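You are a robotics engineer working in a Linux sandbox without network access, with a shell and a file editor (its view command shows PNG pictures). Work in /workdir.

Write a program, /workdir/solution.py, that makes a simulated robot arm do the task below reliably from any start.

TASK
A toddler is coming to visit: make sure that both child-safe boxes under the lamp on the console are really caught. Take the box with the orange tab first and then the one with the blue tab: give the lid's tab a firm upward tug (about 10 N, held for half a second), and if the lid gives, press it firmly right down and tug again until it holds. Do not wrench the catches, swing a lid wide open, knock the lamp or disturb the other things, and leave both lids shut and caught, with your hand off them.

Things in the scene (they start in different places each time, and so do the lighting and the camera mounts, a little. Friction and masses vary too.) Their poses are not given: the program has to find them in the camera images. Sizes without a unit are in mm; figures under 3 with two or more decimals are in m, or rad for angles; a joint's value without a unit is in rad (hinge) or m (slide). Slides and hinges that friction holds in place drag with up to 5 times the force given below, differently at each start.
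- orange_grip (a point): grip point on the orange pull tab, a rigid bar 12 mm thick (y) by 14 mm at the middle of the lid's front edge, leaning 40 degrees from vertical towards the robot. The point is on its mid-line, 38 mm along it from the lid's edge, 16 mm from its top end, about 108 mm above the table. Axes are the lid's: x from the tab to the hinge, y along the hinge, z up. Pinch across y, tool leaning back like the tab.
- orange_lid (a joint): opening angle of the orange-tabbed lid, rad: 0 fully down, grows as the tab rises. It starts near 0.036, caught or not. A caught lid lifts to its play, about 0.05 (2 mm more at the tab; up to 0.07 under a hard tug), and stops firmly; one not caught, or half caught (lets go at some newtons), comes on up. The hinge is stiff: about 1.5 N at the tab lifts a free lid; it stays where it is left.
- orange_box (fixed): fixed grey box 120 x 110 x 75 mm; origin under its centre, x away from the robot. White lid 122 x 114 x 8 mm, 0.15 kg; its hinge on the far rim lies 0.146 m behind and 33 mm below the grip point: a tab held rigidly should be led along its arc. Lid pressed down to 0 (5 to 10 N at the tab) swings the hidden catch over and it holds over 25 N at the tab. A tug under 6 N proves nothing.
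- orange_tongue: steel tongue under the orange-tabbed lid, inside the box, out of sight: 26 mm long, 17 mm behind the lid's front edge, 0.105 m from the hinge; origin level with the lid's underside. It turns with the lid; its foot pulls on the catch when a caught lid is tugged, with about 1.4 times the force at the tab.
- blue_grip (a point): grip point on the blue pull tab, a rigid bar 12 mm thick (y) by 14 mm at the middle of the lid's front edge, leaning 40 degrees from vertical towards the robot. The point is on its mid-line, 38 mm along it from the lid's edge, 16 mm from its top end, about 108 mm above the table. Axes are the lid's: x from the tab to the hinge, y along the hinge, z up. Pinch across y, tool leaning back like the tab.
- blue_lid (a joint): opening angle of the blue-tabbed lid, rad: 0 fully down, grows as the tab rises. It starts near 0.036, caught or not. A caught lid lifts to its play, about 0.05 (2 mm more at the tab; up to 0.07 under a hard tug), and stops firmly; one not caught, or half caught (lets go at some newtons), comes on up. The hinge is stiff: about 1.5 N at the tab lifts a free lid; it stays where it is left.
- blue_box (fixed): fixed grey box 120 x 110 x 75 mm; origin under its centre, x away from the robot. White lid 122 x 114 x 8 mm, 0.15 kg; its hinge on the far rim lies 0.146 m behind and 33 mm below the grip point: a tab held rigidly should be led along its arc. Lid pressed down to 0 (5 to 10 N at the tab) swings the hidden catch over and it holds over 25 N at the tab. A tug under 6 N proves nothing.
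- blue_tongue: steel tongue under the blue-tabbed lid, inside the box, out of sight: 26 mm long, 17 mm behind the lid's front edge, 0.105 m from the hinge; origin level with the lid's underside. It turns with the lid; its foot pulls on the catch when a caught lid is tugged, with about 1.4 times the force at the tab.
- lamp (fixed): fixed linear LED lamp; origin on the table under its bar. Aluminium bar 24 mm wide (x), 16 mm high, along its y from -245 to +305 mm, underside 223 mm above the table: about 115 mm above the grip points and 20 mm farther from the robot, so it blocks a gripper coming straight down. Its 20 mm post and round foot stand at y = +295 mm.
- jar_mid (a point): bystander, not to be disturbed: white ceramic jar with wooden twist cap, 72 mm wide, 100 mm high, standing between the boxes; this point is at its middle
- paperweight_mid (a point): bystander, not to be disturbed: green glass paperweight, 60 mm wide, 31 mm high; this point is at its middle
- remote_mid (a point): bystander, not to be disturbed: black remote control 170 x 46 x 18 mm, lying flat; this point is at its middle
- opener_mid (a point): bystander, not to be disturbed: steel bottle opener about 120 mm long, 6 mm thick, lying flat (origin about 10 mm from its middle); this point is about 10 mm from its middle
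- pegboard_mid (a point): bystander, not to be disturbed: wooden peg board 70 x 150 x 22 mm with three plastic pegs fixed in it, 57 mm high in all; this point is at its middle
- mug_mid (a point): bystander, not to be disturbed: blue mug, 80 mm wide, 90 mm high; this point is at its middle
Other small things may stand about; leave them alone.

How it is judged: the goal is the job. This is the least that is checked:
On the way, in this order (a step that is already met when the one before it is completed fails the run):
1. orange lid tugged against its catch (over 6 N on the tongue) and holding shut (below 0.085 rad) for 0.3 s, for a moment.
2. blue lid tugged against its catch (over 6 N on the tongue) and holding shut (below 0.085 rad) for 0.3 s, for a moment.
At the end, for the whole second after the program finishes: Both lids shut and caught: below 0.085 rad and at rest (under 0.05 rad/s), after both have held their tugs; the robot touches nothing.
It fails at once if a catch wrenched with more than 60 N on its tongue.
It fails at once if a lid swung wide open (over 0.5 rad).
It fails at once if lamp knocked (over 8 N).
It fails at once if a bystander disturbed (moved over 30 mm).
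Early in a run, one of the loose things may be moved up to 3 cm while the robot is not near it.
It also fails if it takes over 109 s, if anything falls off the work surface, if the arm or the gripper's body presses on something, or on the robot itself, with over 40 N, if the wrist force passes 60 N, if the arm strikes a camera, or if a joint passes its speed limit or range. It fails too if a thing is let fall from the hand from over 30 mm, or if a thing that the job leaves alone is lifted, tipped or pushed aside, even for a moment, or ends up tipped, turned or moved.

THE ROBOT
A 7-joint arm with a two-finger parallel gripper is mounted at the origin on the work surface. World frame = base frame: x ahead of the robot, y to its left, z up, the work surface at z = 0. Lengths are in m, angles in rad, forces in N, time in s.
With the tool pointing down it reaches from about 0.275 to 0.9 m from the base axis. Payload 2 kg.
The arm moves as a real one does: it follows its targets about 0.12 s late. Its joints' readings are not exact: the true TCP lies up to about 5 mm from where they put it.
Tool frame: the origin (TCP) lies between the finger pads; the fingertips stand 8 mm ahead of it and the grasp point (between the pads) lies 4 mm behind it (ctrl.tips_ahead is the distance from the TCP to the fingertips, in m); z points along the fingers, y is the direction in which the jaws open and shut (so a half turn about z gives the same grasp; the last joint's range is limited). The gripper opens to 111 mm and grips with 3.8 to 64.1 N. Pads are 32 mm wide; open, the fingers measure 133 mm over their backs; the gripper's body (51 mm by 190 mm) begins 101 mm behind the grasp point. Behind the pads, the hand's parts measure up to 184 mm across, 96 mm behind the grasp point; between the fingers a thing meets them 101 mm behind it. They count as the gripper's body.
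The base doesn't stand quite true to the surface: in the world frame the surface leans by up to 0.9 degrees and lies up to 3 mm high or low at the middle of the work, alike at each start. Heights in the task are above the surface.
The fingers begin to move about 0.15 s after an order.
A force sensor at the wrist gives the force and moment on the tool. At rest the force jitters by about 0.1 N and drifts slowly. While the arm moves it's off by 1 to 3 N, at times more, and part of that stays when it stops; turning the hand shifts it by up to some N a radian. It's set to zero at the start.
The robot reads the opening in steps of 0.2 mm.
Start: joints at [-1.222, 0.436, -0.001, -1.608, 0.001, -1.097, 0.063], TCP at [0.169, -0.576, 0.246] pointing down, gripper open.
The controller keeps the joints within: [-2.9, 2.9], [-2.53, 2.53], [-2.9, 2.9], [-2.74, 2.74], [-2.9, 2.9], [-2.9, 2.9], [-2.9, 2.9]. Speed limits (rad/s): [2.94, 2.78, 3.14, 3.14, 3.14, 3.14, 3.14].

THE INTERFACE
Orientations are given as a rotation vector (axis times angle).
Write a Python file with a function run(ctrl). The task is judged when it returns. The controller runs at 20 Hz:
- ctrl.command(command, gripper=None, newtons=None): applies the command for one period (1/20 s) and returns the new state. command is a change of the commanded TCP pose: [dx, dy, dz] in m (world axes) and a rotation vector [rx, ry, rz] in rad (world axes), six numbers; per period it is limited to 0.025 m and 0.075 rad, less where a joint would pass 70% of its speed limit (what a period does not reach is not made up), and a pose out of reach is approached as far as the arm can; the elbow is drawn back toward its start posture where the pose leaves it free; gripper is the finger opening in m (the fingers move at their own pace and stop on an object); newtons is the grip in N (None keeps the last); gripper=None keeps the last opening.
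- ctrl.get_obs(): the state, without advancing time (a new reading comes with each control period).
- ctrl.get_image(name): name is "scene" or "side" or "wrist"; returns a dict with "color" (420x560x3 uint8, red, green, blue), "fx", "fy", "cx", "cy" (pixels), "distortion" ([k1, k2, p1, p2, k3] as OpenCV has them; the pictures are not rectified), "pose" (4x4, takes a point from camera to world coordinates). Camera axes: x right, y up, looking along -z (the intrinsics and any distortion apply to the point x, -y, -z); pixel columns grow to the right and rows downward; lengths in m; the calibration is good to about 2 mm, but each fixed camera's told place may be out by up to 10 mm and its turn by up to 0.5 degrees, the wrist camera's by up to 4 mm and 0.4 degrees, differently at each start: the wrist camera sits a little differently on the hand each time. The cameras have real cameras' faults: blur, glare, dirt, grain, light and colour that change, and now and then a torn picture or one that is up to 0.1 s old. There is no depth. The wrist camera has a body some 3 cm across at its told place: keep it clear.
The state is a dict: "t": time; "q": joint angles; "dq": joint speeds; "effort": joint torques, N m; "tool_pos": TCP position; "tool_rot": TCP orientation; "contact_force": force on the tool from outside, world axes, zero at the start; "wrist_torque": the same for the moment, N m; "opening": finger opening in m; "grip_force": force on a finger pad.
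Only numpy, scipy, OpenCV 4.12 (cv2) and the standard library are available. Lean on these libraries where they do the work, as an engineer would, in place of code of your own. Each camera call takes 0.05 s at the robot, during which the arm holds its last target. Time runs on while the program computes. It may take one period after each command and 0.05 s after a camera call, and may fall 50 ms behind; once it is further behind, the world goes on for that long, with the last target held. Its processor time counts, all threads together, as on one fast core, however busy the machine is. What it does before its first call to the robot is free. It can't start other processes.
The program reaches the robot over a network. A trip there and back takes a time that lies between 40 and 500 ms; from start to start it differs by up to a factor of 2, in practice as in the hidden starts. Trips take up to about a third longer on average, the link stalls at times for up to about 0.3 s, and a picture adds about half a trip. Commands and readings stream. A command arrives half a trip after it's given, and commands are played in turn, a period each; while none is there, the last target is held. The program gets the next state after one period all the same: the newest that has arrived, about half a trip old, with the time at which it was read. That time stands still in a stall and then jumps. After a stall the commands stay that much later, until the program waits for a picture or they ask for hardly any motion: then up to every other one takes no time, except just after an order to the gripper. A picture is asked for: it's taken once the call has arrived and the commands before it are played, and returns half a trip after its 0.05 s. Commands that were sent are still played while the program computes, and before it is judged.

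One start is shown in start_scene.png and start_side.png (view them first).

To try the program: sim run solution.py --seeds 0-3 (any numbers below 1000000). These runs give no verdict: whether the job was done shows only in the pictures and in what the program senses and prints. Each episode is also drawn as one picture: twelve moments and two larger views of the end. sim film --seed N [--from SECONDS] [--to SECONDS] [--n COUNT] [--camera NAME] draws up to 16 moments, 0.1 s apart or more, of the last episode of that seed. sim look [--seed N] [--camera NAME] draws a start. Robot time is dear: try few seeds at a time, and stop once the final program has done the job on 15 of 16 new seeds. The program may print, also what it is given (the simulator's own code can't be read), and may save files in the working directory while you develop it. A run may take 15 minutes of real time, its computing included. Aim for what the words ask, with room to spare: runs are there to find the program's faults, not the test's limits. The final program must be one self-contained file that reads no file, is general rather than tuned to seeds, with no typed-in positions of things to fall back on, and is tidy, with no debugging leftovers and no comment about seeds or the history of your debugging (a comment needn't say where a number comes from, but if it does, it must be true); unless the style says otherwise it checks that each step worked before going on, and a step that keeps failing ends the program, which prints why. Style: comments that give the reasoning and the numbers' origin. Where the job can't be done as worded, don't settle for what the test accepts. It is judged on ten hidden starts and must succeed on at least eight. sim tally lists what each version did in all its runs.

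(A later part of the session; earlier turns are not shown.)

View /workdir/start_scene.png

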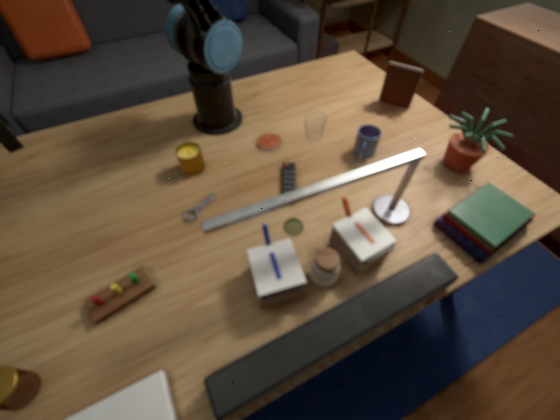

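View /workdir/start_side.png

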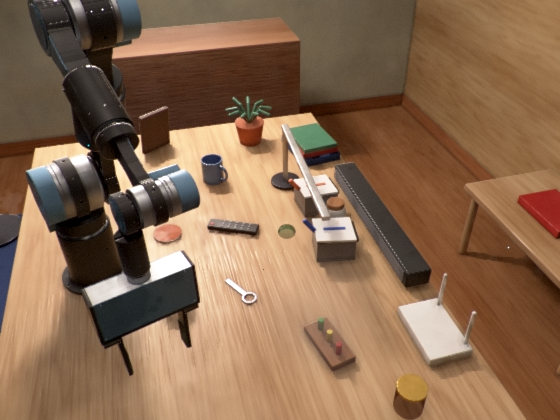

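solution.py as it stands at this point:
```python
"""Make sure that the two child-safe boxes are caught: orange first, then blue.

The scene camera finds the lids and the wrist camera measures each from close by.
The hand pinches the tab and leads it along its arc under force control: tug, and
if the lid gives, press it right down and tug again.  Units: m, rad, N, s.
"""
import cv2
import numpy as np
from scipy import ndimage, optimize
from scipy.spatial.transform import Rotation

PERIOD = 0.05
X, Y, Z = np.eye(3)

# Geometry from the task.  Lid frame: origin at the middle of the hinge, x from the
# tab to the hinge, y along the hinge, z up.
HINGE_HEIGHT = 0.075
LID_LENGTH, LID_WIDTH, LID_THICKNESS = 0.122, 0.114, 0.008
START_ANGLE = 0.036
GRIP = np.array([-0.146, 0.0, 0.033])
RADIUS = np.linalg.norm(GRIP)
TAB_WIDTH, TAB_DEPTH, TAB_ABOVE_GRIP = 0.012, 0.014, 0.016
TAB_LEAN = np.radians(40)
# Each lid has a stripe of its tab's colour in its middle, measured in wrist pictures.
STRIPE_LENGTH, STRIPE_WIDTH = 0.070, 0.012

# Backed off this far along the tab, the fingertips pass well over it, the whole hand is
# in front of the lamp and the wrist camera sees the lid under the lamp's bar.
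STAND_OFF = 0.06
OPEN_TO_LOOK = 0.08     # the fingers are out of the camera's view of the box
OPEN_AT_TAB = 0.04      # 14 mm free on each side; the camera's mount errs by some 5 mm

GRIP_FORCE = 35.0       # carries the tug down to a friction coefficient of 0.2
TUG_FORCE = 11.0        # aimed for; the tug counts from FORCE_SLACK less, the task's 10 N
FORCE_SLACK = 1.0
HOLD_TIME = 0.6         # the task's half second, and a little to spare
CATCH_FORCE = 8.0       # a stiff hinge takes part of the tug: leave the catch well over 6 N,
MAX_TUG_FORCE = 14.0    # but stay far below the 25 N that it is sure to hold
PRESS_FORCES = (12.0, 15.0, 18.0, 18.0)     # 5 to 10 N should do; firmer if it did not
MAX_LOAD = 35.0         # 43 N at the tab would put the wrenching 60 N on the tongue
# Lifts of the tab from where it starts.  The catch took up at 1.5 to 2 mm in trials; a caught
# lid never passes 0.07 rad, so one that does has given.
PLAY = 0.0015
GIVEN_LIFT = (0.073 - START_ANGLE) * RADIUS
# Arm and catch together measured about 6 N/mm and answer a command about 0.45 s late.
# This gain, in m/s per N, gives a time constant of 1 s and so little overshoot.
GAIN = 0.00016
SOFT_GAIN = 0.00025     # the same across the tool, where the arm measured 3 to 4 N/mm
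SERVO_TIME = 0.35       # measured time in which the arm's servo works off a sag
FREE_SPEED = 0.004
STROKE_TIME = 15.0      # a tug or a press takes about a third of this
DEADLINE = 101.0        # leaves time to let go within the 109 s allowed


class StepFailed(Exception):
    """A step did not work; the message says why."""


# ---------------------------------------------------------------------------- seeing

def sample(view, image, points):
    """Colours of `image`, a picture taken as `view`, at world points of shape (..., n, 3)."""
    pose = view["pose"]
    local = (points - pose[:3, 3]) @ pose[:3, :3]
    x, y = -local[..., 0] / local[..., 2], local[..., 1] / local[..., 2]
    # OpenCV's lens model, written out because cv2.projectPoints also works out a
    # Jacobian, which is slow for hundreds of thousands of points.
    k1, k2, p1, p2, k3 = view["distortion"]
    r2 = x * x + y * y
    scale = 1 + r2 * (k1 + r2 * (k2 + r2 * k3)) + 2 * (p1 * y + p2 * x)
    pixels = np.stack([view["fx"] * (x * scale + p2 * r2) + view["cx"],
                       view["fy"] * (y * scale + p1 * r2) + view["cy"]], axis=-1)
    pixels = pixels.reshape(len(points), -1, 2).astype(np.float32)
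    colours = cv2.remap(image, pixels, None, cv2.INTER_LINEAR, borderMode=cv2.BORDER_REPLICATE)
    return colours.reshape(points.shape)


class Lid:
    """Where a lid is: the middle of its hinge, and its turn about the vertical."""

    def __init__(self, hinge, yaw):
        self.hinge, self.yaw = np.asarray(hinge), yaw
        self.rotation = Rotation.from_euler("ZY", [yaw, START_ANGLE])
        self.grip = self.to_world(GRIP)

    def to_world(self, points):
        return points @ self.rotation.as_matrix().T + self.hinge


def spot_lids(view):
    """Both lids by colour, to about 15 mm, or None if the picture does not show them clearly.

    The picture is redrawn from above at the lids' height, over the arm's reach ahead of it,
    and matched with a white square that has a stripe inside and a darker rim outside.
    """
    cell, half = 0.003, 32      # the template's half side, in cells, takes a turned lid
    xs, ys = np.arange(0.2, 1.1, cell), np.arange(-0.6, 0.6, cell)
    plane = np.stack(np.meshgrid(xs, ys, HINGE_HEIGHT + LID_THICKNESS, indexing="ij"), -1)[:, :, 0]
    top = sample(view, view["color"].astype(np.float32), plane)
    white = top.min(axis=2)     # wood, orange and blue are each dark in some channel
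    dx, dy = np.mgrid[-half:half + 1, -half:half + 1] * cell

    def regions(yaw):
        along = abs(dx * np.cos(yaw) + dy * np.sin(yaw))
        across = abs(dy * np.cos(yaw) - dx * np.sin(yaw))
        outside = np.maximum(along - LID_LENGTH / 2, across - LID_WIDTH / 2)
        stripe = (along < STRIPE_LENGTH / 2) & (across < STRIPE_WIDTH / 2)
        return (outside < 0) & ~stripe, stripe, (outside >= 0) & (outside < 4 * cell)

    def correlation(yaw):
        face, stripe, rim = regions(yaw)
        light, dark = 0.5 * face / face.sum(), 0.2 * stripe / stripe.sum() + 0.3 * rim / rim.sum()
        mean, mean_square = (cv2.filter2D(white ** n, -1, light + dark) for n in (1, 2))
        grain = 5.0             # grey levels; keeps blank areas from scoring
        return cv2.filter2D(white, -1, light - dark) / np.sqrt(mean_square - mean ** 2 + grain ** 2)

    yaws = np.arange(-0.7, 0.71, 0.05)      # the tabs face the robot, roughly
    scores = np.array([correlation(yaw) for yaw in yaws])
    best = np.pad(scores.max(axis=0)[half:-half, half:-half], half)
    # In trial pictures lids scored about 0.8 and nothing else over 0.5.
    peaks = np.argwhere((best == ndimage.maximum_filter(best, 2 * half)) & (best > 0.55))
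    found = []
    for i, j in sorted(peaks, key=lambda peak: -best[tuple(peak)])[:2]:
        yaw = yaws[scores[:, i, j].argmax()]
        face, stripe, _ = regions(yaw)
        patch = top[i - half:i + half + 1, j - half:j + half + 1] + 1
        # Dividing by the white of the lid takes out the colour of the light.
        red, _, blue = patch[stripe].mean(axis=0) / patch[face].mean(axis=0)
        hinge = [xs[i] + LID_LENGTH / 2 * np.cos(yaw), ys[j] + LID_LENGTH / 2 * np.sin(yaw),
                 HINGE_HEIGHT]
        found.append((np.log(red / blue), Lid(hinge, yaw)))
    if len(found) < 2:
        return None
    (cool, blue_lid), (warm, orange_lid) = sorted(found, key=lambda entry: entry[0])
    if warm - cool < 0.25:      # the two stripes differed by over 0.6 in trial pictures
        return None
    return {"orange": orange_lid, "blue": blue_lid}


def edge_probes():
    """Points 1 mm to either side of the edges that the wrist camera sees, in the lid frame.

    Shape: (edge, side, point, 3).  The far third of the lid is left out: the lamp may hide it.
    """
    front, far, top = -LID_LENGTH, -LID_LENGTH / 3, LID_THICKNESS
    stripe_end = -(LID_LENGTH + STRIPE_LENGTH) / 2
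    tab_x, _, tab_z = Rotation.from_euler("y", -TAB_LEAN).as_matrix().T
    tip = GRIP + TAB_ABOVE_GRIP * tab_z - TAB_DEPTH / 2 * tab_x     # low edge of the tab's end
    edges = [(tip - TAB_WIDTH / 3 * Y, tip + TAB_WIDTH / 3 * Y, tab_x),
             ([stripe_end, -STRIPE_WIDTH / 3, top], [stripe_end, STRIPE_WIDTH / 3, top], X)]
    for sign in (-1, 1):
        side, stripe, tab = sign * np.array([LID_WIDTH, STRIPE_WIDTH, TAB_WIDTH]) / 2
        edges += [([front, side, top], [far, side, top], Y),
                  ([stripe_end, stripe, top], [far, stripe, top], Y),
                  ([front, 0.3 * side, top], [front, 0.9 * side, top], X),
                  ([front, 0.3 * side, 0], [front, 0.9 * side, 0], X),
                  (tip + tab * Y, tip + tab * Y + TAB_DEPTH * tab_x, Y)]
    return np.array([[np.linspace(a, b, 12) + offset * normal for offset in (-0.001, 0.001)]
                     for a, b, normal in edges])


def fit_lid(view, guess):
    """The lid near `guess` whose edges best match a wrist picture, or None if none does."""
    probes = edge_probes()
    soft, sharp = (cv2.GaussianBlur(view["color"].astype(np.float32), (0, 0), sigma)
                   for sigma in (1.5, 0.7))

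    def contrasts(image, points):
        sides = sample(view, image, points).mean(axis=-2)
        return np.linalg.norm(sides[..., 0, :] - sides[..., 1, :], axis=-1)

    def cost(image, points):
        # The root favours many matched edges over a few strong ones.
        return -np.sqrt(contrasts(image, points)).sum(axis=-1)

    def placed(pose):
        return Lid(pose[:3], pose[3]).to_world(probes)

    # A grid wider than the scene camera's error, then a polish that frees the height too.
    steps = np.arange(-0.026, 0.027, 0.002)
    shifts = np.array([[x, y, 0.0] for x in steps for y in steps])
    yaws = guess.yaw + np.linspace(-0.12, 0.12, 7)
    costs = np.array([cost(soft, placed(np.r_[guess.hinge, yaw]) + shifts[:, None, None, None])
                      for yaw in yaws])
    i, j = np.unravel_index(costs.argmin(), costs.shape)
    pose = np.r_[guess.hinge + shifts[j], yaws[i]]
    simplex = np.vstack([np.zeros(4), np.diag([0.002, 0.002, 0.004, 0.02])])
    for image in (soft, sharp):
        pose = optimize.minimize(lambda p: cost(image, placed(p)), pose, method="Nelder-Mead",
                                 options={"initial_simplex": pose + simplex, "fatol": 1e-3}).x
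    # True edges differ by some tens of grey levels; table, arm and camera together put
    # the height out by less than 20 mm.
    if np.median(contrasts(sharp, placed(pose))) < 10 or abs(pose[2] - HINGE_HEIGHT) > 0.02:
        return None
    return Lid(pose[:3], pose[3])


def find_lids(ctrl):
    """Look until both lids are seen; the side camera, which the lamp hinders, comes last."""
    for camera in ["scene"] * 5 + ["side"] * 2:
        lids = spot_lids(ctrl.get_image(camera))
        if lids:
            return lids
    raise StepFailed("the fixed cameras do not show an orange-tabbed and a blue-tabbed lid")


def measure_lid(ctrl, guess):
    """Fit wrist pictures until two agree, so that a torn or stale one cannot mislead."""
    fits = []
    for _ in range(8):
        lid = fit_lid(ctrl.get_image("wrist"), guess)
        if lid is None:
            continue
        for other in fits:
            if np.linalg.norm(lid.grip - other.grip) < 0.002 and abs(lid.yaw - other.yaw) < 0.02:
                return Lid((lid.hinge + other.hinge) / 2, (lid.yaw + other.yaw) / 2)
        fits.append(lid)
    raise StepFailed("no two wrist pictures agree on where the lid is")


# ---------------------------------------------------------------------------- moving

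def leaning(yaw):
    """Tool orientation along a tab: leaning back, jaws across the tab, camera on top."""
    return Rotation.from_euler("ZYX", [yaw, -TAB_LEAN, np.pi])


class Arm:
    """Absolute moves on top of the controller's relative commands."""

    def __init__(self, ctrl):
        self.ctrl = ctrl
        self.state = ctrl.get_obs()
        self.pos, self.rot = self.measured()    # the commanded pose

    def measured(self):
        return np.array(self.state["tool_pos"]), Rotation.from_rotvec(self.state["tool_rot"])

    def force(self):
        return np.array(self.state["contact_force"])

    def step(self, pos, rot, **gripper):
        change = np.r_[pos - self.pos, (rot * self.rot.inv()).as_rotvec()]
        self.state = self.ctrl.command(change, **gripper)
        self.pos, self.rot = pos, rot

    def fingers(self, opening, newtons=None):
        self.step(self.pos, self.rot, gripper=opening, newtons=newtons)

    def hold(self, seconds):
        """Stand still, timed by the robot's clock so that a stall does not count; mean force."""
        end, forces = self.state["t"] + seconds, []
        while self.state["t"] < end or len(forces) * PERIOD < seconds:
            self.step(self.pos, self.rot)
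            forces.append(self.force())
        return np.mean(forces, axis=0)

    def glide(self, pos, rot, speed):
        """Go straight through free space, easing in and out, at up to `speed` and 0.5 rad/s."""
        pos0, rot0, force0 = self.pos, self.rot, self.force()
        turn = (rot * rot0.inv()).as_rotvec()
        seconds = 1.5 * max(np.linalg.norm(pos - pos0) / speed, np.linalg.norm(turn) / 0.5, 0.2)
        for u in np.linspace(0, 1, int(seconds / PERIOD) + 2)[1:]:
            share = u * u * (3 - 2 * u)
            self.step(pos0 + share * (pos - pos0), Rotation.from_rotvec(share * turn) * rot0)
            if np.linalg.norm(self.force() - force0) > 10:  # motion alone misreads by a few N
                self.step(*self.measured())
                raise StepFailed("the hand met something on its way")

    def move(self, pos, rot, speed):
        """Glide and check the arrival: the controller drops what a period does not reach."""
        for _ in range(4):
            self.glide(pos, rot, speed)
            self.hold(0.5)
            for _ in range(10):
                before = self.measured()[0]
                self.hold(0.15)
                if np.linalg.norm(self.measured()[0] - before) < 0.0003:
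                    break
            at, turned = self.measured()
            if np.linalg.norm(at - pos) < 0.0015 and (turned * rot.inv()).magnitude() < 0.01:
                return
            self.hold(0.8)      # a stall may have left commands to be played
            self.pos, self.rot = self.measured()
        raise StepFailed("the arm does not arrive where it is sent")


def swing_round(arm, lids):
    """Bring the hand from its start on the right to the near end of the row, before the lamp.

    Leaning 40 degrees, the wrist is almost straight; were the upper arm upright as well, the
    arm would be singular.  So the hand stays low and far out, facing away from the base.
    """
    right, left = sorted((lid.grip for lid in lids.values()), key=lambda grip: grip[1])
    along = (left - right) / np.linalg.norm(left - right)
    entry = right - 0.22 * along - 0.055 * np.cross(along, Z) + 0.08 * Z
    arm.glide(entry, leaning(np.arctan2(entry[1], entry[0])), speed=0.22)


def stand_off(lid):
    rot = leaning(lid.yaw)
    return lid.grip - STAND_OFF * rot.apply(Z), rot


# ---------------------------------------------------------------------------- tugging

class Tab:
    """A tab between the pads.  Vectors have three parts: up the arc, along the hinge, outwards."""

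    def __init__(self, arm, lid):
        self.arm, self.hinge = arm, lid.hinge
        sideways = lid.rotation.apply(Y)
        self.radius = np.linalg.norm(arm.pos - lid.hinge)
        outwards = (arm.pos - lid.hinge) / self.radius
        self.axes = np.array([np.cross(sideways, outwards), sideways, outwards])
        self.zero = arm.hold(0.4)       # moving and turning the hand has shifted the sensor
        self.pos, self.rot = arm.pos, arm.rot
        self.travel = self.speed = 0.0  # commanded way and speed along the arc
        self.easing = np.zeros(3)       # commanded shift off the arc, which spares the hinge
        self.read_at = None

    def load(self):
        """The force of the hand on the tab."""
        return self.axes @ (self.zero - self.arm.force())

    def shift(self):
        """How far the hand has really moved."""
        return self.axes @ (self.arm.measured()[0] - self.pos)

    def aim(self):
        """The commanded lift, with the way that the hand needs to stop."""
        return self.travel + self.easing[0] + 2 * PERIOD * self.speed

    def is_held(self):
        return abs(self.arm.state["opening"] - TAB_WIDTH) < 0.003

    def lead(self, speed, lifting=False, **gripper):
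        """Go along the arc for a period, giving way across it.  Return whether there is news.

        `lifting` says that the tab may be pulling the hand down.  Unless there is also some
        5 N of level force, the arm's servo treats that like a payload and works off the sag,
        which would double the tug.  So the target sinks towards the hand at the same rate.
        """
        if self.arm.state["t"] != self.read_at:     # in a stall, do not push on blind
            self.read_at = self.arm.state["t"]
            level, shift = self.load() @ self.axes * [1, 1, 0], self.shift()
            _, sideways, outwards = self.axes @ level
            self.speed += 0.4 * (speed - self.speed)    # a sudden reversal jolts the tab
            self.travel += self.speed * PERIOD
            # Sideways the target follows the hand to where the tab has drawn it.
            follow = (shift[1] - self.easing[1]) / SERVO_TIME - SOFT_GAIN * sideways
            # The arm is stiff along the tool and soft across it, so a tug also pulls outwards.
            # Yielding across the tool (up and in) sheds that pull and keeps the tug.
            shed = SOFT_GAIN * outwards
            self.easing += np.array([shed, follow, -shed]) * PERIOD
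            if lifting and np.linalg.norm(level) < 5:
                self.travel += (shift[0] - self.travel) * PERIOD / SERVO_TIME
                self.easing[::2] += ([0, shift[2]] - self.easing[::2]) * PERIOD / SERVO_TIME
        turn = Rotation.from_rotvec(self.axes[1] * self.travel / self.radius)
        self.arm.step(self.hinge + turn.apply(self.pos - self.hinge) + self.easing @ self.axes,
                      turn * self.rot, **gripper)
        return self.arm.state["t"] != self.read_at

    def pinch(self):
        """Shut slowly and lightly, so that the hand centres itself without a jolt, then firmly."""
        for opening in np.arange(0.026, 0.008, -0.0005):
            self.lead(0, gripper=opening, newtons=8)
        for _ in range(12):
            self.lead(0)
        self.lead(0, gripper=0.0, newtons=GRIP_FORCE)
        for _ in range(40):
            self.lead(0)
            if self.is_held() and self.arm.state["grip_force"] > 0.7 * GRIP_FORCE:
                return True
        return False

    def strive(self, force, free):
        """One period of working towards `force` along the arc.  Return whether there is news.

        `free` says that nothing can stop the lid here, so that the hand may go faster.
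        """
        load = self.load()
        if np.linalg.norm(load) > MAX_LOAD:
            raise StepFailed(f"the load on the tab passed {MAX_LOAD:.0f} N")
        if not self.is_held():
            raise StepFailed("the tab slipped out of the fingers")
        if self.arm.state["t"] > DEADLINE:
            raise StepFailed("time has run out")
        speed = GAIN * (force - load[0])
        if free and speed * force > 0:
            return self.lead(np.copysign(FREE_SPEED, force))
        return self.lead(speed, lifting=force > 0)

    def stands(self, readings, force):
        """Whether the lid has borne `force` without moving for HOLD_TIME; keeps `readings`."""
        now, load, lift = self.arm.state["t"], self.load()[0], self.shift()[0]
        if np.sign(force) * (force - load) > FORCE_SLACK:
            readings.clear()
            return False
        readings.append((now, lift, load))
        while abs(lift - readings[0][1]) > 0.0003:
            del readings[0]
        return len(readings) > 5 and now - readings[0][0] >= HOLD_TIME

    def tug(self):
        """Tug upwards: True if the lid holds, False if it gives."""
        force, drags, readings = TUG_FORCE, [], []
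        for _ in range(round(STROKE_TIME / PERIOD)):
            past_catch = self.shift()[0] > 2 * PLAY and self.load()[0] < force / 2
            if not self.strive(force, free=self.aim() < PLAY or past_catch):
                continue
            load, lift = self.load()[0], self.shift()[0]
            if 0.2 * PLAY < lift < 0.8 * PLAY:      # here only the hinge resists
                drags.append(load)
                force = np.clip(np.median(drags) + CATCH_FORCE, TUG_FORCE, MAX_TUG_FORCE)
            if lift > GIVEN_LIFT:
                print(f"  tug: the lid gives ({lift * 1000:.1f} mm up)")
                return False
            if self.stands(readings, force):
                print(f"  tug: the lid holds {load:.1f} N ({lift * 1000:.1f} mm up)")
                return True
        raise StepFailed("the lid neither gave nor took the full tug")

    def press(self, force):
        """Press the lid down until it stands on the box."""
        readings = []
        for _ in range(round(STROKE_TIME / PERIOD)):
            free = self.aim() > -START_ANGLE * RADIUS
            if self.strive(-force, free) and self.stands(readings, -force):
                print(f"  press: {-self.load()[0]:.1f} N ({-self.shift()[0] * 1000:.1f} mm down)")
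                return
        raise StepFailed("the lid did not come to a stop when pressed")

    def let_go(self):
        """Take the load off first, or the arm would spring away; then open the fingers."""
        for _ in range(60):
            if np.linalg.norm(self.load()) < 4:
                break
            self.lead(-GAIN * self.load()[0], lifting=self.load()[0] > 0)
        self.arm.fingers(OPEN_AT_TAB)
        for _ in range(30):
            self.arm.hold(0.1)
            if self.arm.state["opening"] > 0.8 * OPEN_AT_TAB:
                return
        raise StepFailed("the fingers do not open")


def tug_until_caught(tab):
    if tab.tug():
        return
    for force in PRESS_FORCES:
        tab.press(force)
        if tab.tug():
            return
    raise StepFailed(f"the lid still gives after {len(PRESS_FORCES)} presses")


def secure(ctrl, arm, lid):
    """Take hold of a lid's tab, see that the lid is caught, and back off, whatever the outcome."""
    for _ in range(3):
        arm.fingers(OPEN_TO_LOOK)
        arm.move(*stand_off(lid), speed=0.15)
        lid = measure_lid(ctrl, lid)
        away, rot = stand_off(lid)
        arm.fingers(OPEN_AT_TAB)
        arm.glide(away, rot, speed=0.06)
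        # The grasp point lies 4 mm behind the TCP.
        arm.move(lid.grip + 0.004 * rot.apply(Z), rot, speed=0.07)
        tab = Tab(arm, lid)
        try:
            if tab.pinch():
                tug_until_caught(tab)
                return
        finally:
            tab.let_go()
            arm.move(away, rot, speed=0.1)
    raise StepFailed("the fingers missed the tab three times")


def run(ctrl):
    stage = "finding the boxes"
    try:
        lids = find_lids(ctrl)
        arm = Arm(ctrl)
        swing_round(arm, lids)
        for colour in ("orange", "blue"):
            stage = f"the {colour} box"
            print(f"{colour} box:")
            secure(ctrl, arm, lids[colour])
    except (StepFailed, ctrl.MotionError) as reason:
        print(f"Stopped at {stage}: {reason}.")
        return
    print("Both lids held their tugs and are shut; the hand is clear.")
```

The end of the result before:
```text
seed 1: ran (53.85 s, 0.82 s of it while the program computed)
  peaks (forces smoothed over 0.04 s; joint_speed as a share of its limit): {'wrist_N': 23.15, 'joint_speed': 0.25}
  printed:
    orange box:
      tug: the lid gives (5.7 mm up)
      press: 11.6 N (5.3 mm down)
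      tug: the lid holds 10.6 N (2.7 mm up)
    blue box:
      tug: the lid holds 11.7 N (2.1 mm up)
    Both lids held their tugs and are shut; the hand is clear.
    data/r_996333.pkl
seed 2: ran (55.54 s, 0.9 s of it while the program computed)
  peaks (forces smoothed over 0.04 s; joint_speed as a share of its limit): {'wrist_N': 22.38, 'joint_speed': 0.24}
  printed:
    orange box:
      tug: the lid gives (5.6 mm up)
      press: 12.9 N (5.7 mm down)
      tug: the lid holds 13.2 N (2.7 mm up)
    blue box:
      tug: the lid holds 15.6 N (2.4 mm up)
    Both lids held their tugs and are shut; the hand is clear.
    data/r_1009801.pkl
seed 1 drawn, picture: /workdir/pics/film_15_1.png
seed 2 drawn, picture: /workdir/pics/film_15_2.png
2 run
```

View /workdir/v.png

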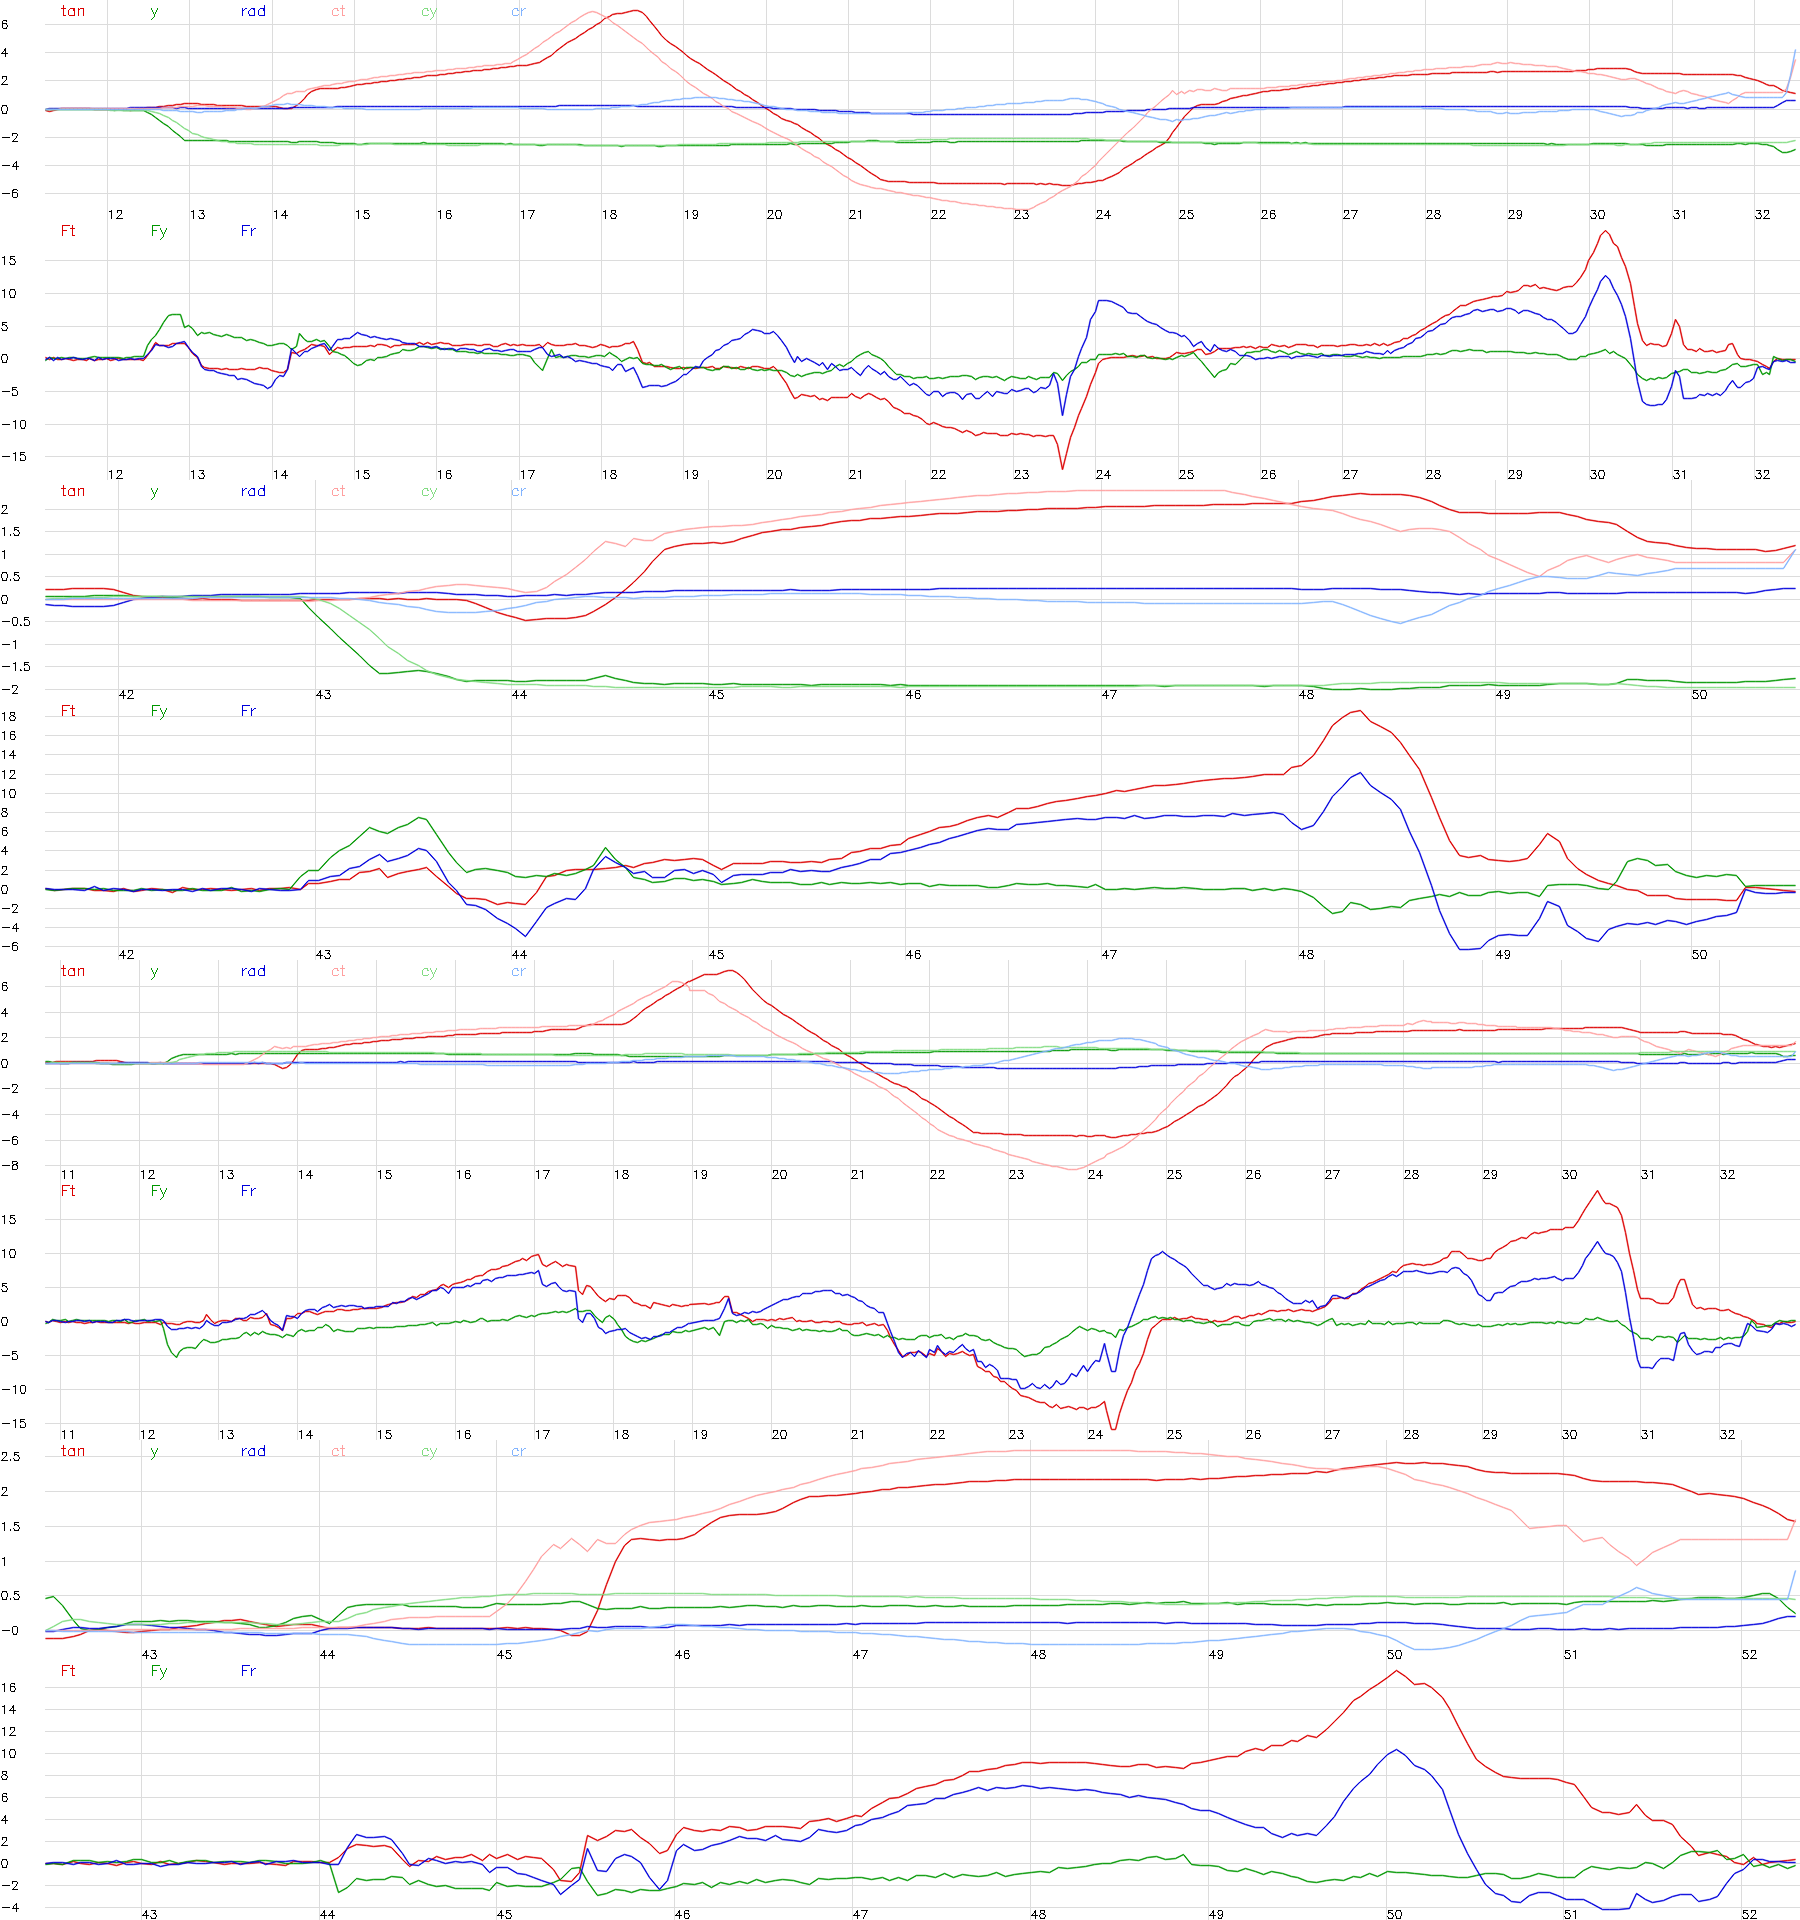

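```bash
cd /workdir; cp solution.py sol_v2.py; python3 - <<'E'
s=open('sol_v2.py').read()
a=s.index('GRIP_FORCE = 35.0');b=s.index('class StepFailed')
s=s[:a]+'''GRIP_FORCE = 35.0       # carries the tug down to a friction coefficient of about 0.25
# The hinge's drag takes part of a tug, and a half-caught lid bore 8 N more than its drag in
# trials.  So the task's 10 N go on top of the drag, far below the 25 N that a catch holds.
TUG_FORCE = 10.0
LEAST_DRAG, MOST_DRAG = 1.5, 5.5
PRESS_FORCES = (12.0, 16.0, 20.0)   # 5 to 10 N should do; firmer each time that it did not
FORCE_SLACK = 1.0       # a force counts as reached this far short of the aim
HOLD_TIME = 0.6         # the task's half second, and a little to spare
MAX_LOAD = 35.0         # 43 N at the tab would put the wrenching 60 N on the tongue
# Lifts of the tab from where it starts.  The catch took up at 1.5 to 2.5 mm in trials; a
# caught lid does not pass 0.07 rad, so one that does has given.
PLAY = 0.0015
GIVEN_LIFT = (0.07 - START_ANGLE) * RADIUS
# Arm and catch together measured about 6 N/mm and answer a command about 0.45 s late.
# This gain, in m/s per N, gives a time constant of 1 s and so little overshoot.
GAIN = 0.00016
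SOFT_GAIN = 0.00025     # the same across the tool, where the arm measured 3 to 4 N/mm
SERVO_TIME = 0.35       # measured time in which the arm's servo works off a sag
FREE_SPEED = 0.004
STROKE_TIME = 14.0      # a tug or a press takes about half of this
DEADLINE = 101.0        # leaves time to let go within the 109 s allowed


'''+s[b:]
a=s.index('class Tab:');b=s.index('def run(ctrl)')
s=s[:a]+'''class Tab:
    """A tab between the pads.  Vectors have three parts: up the arc, along the hinge, outwards."""

    def __init__(self, arm, lid):
        self.arm, self.hinge = arm, lid.hinge
        self.pos, self.rot = arm.pos, arm.rot
        self.radius = np.linalg.norm(self.pos - self.hinge)
        sideways, outwards = lid.rotation.apply(Y), (self.pos - self.hinge) / self.radius
        self.axes = np.array([np.cross(sideways, outwards), sideways, outwards])
        self.zero = arm.hold(0.4)       # moving and turning the hand has shifted the sensor
        self.travel = self.speed = 0.0  # commanded way and speed along the arc
        self.turned = 0.0               # the way along the arc that the hand's turn matches
        self.easing = np.zeros(3)       # commanded shift off the arc, which spares the hinge
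        self.read_at = None

    def load(self):
        """The force of the hand on the tab."""
        return self.axes @ (self.zero - self.arm.force())

    def shift(self):
        """How far the hand has really moved."""
        return self.axes @ (self.arm.measured()[0] - self.pos)

    def aim(self):
        """The commanded lift, with the way that the hand needs to stop."""
        return self.travel + self.easing[0] + 2 * PERIOD * self.speed

    def is_held(self):
        return abs(self.arm.state["opening"] - TAB_WIDTH) < 0.003

    def lead(self, speed, stroke=0, **gripper):
        """Go along the arc for a period, giving way across it.  Return whether there is news.

        `stroke` is 1 in a tug, -1 in a press and otherwise 0.
        """
        if self.arm.state["t"] != self.read_at:     # in a stall, do not push on blind
            self.read_at = self.arm.state["t"]
            load, shift = self.load(), self.shift()
            level = load @ self.axes * [1, 1, 0]
            _, sideways, outwards = self.axes @ level
            self.speed += 0.4 * (speed - self.speed)    # a sudden change would jolt the tab
            self.travel += self.speed * PERIOD
            # Sideways the target follows the hand to where the tab has drawn it.
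            follow = (shift[1] - self.easing[1]) / SERVO_TIME - SOFT_GAIN * sideways
            # The arm is stiff along the tool and soft across it, so a tug also pulls outwards.
            # Yielding across the tool (up and in) sheds that pull and keeps the tug.
            shed = SOFT_GAIN * outwards
            self.easing += np.array([shed, follow, -shed]) * PERIOD
            # Trials show that the servo works off the sag from a plumb load, as from a payload,
            # which would double the tug.  So the target sinks towards the hand at that rate.
            if load[0] > 3 and np.linalg.norm(level) < 4:
                self.travel += (shift[0] - self.travel) * PERIOD / SERVO_TIME
                self.easing[::2] += ([0, shift[2]] - self.easing[::2]) * PERIOD / SERVO_TIME
        # The hand turns with the lid, but only the way of the stroke: turning it back under
        # load reverses the joints unevenly, and that added 8 N in trials.
        if stroke * (self.travel - self.turned) > 0:
            most = 1.5 * FREE_SPEED * PERIOD
            self.turned += np.clip(max(self.travel, BOTTOM) - self.turned, -most, most)
        swing, turn = (Rotation.from_rotvec(self.axes[1] * way / self.radius)
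                       for way in (self.travel, self.turned))
        self.arm.step(self.hinge + swing.apply(self.pos - self.hinge) + self.easing @ self.axes,
                      turn * self.rot, **gripper)
        return self.arm.state["t"] != self.read_at

    def pinch(self):
        """Shut slowly and lightly, so that the hand centres itself without a jolt, then firmly."""
        for opening in np.arange(0.026, 0.008, -0.0005):
            self.lead(0, gripper=opening, newtons=8)
        for _ in range(12):
            self.lead(0)
        self.lead(0, gripper=0.0, newtons=GRIP_FORCE)
        for _ in range(40):
            self.lead(0)
            if self.is_held() and self.arm.state["grip_force"] > 0.7 * GRIP_FORCE:
                return
        raise StepFailed("the fingers missed the tab")

    def strive(self, force, free):
        """One period of working towards `force` along the arc.  Return whether there is news.

        `free` says that nothing can stop the lid here, so that the hand may go faster.
        """
        load, stroke = self.load(), np.sign(force)
        if np.linalg.norm(load) > MAX_LOAD:
            raise StepFailed(f"the load on the tab passed {MAX_LOAD:.0f} N")
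        if not self.is_held():
            raise StepFailed("the tab slipped out of the fingers")
        if self.arm.state["t"] > DEADLINE:
            raise StepFailed("time has run out")
        lacking = force - load[0]
        return self.lead(stroke * FREE_SPEED if free and stroke * lacking > 0 else GAIN * lacking,
                         stroke)

    def stands(self, readings, force):
        """Whether the lid has borne `force` without moving for HOLD_TIME; updates `readings`."""
        now, load, lift = self.arm.state["t"], self.load()[0], self.shift()[0]
        if np.sign(force) * (force - load) > FORCE_SLACK:
            readings.clear()
            return False
        readings.append((now, lift))
        while abs(lift - readings[0][1]) > STILL:
            del readings[0]
        return len(readings) > 5 and now - readings[0][0] >= HOLD_TIME

    def tug(self):
        """Tug upwards: True if the lid holds, and the load is off again; False if it gives."""
        force, drags, readings = TUG_FORCE + LEAST_DRAG, [], []
        for _ in range(round(STROKE_TIME / PERIOD)):
            past_catch = self.shift()[0] > 2 * PLAY and self.load()[0] < force / 2
            if not self.strive(force, free=self.aim() < PLAY or past_catch):
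                continue
            load, lift = self.load()[0], self.shift()[0]
            if 0.2 * PLAY < lift < 0.9 * PLAY:      # here only the hinge resists
                drags.append(load)
                force = TUG_FORCE + np.clip(np.median(drags), LEAST_DRAG, MOST_DRAG)
            if lift > GIVEN_LIFT:
                print(f"  tug: the lid gives ({lift * 1000:.1f} mm up)")
                return False
            if self.stands(readings, force):
                if self.unload() > lift + 2 * STILL:
                    print("  tug: the lid gives at the last moment")
                    return False
                print(f"  tug: the lid holds {load:.1f} N ({lift * 1000:.1f} mm up)")
                return True
        raise StepFailed("the lid neither gave nor took the full tug")

    def press(self, force):
        """Press the lid down until it stands on the box."""
        readings = []
        for _ in range(round(STROKE_TIME / PERIOD)):
            if self.strive(-force, free=self.aim() > BOTTOM) and self.stands(readings, -force):
                print(f"  press: {-self.load()[0]:.1f} N ({-self.shift()[0] * 1000:.1f} mm down)")
                return
        raise StepFailed("the lid did not come to a stop when pressed")

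    def unload(self):
        """Ease the load off the tab.  Return the greatest lift on the way."""
        highest = self.shift()[0]
        for _ in range(60):
            if np.linalg.norm(self.load()) < 5:
                break
            self.lead(-GAIN * self.load()[0])
            highest = max(highest, self.shift()[0])
        return highest

    def let_go(self):
        self.unload()       # or the arm would spring away
        self.arm.fingers(OPEN_AT_TAB)
        for _ in range(30):
            self.arm.hold(0.1)
            if self.arm.state["opening"] > 0.8 * OPEN_AT_TAB:
                return
        raise StepFailed("the fingers do not open")


def tug_until_caught(tab):
    if tab.tug():
        return
    for force in PRESS_FORCES:
        tab.press(force)
        if tab.tug():
            return
    raise StepFailed(f"the lid still gives after {len(PRESS_FORCES)} presses")


def secure(ctrl, arm, lid):
    """Take hold of a lid's tab, see that the lid is caught, and back off.

    If something goes wrong at the tab, the hand lets go and starts afresh.  The lid is measured
    only once: the box is fixed, and the pads are wide enough for a tab left a little up or down.
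    """
    arm.fingers(OPEN_TO_LOOK)
    arm.move(*stand_off(lid), speed=0.15)
    lid = measure_lid(ctrl, lid)
    away, rot = stand_off(lid)
    arm.fingers(OPEN_AT_TAB)
    arm.glide(away, rot, speed=0.06)
    # The grasp point lies 4 mm behind the TCP.
    arm.move(lid.grip + 0.004 * rot.apply(Z), rot, speed=0.07)
    tab = Tab(arm, lid)
    try:
        for tries_left in (2, 1, 0):
            try:
                tab.pinch()
                tug_until_caught(tab)
                return
            except StepFailed as reason:
                if not tries_left or arm.state["t"] > DEADLINE - STROKE_TIME:
                    raise
                print(f"  {reason}; taking a new grip")
                tab.let_go()
    finally:
        tab.let_go()
        arm.move(away, rot, speed=0.1)


'''+s[b:]
s=s.replace('''    If something goes wrong at the tab, the hand lets go and starts afresh.  The lid is measured
    only once: the box is fixed, and the pads are wide enough for a tab left a little up or down.
''','''    If something goes wrong at the tab, the hand lets go and grips again where it is: the lid
    stays where it is left, so its lift is still known.
''')
s=s.replace('''        self.zero = arm.hold(0.4)       # moving and turning the hand has shifted the sensor
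''','''        self.zero = arm.force()         # the sensor's reading with the hand free
''')
s=s.replace('''then firmly."""
''','''then firmly."""
        self.zero = self.arm.hold(0.4)      # moving and turning the hand has shifted the sensor
''')
s=s.replace('''GIVEN_LIFT = (0.07 - START_ANGLE) * RADIUS
''','''GIVEN_LIFT = (0.07 - START_ANGLE) * RADIUS
BOTTOM = -START_ANGLE * RADIUS
STILL = 0.0003          # what some 6 N more stretch a catch; a lid that gives moves farther
''')
open('solution.py','w').write(s)
E
cat solution.py logwrap.py > dev.py; sim run dev.py --seeds 2-3; python3 plot.py data/r_1009801.pkl data/r_1010324.pkl
```

View /workdir/v.png

```text
seed 2: ran (50.64 s, 0.92 s of it while the program computed)
  peaks (forces smoothed over 0.04 s; joint_speed as a share of its limit): {'wrist_N': 19.16, 'joint_speed': 0.24}
  printed:
    orange box:
      tug: the lid gives (5.1 mm up)
      press: 12.2 N (5.6 mm down)
      tug: the lid holds 15.4 N (2.8 mm up)
    blue box:
      tug: the lid holds 13.1 N (2.3 mm up)
    Both lids held their tugs and are shut; the hand is clear.
    data/r_1009801.pkl
seed 3: ran (49.55 s, 0.82 s of it while the program computed)
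  peaks (forces smoothed over 0.04 s; joint_speed as a share of its limit): {'wrist_N': 33.7, 'joint_speed': 0.24}
  printed:
    orange box:
      tug: the lid gives (5.1 mm up)
      press: 12.1 N (5.5 mm down)
      tug: the lid holds 13.8 N (2.7 mm up)
    blue box:
      tug: the lid holds 17.3 N (2.4 mm up)
    Both lids held their tugs and are shut; the hand is clear.
    data/r_1010324.pkl
seed 2 drawn, picture: /workdir/pics/film_17_2.png
seed 3 drawn, picture: /workdir/pics/film_17_3.png
2 run
```

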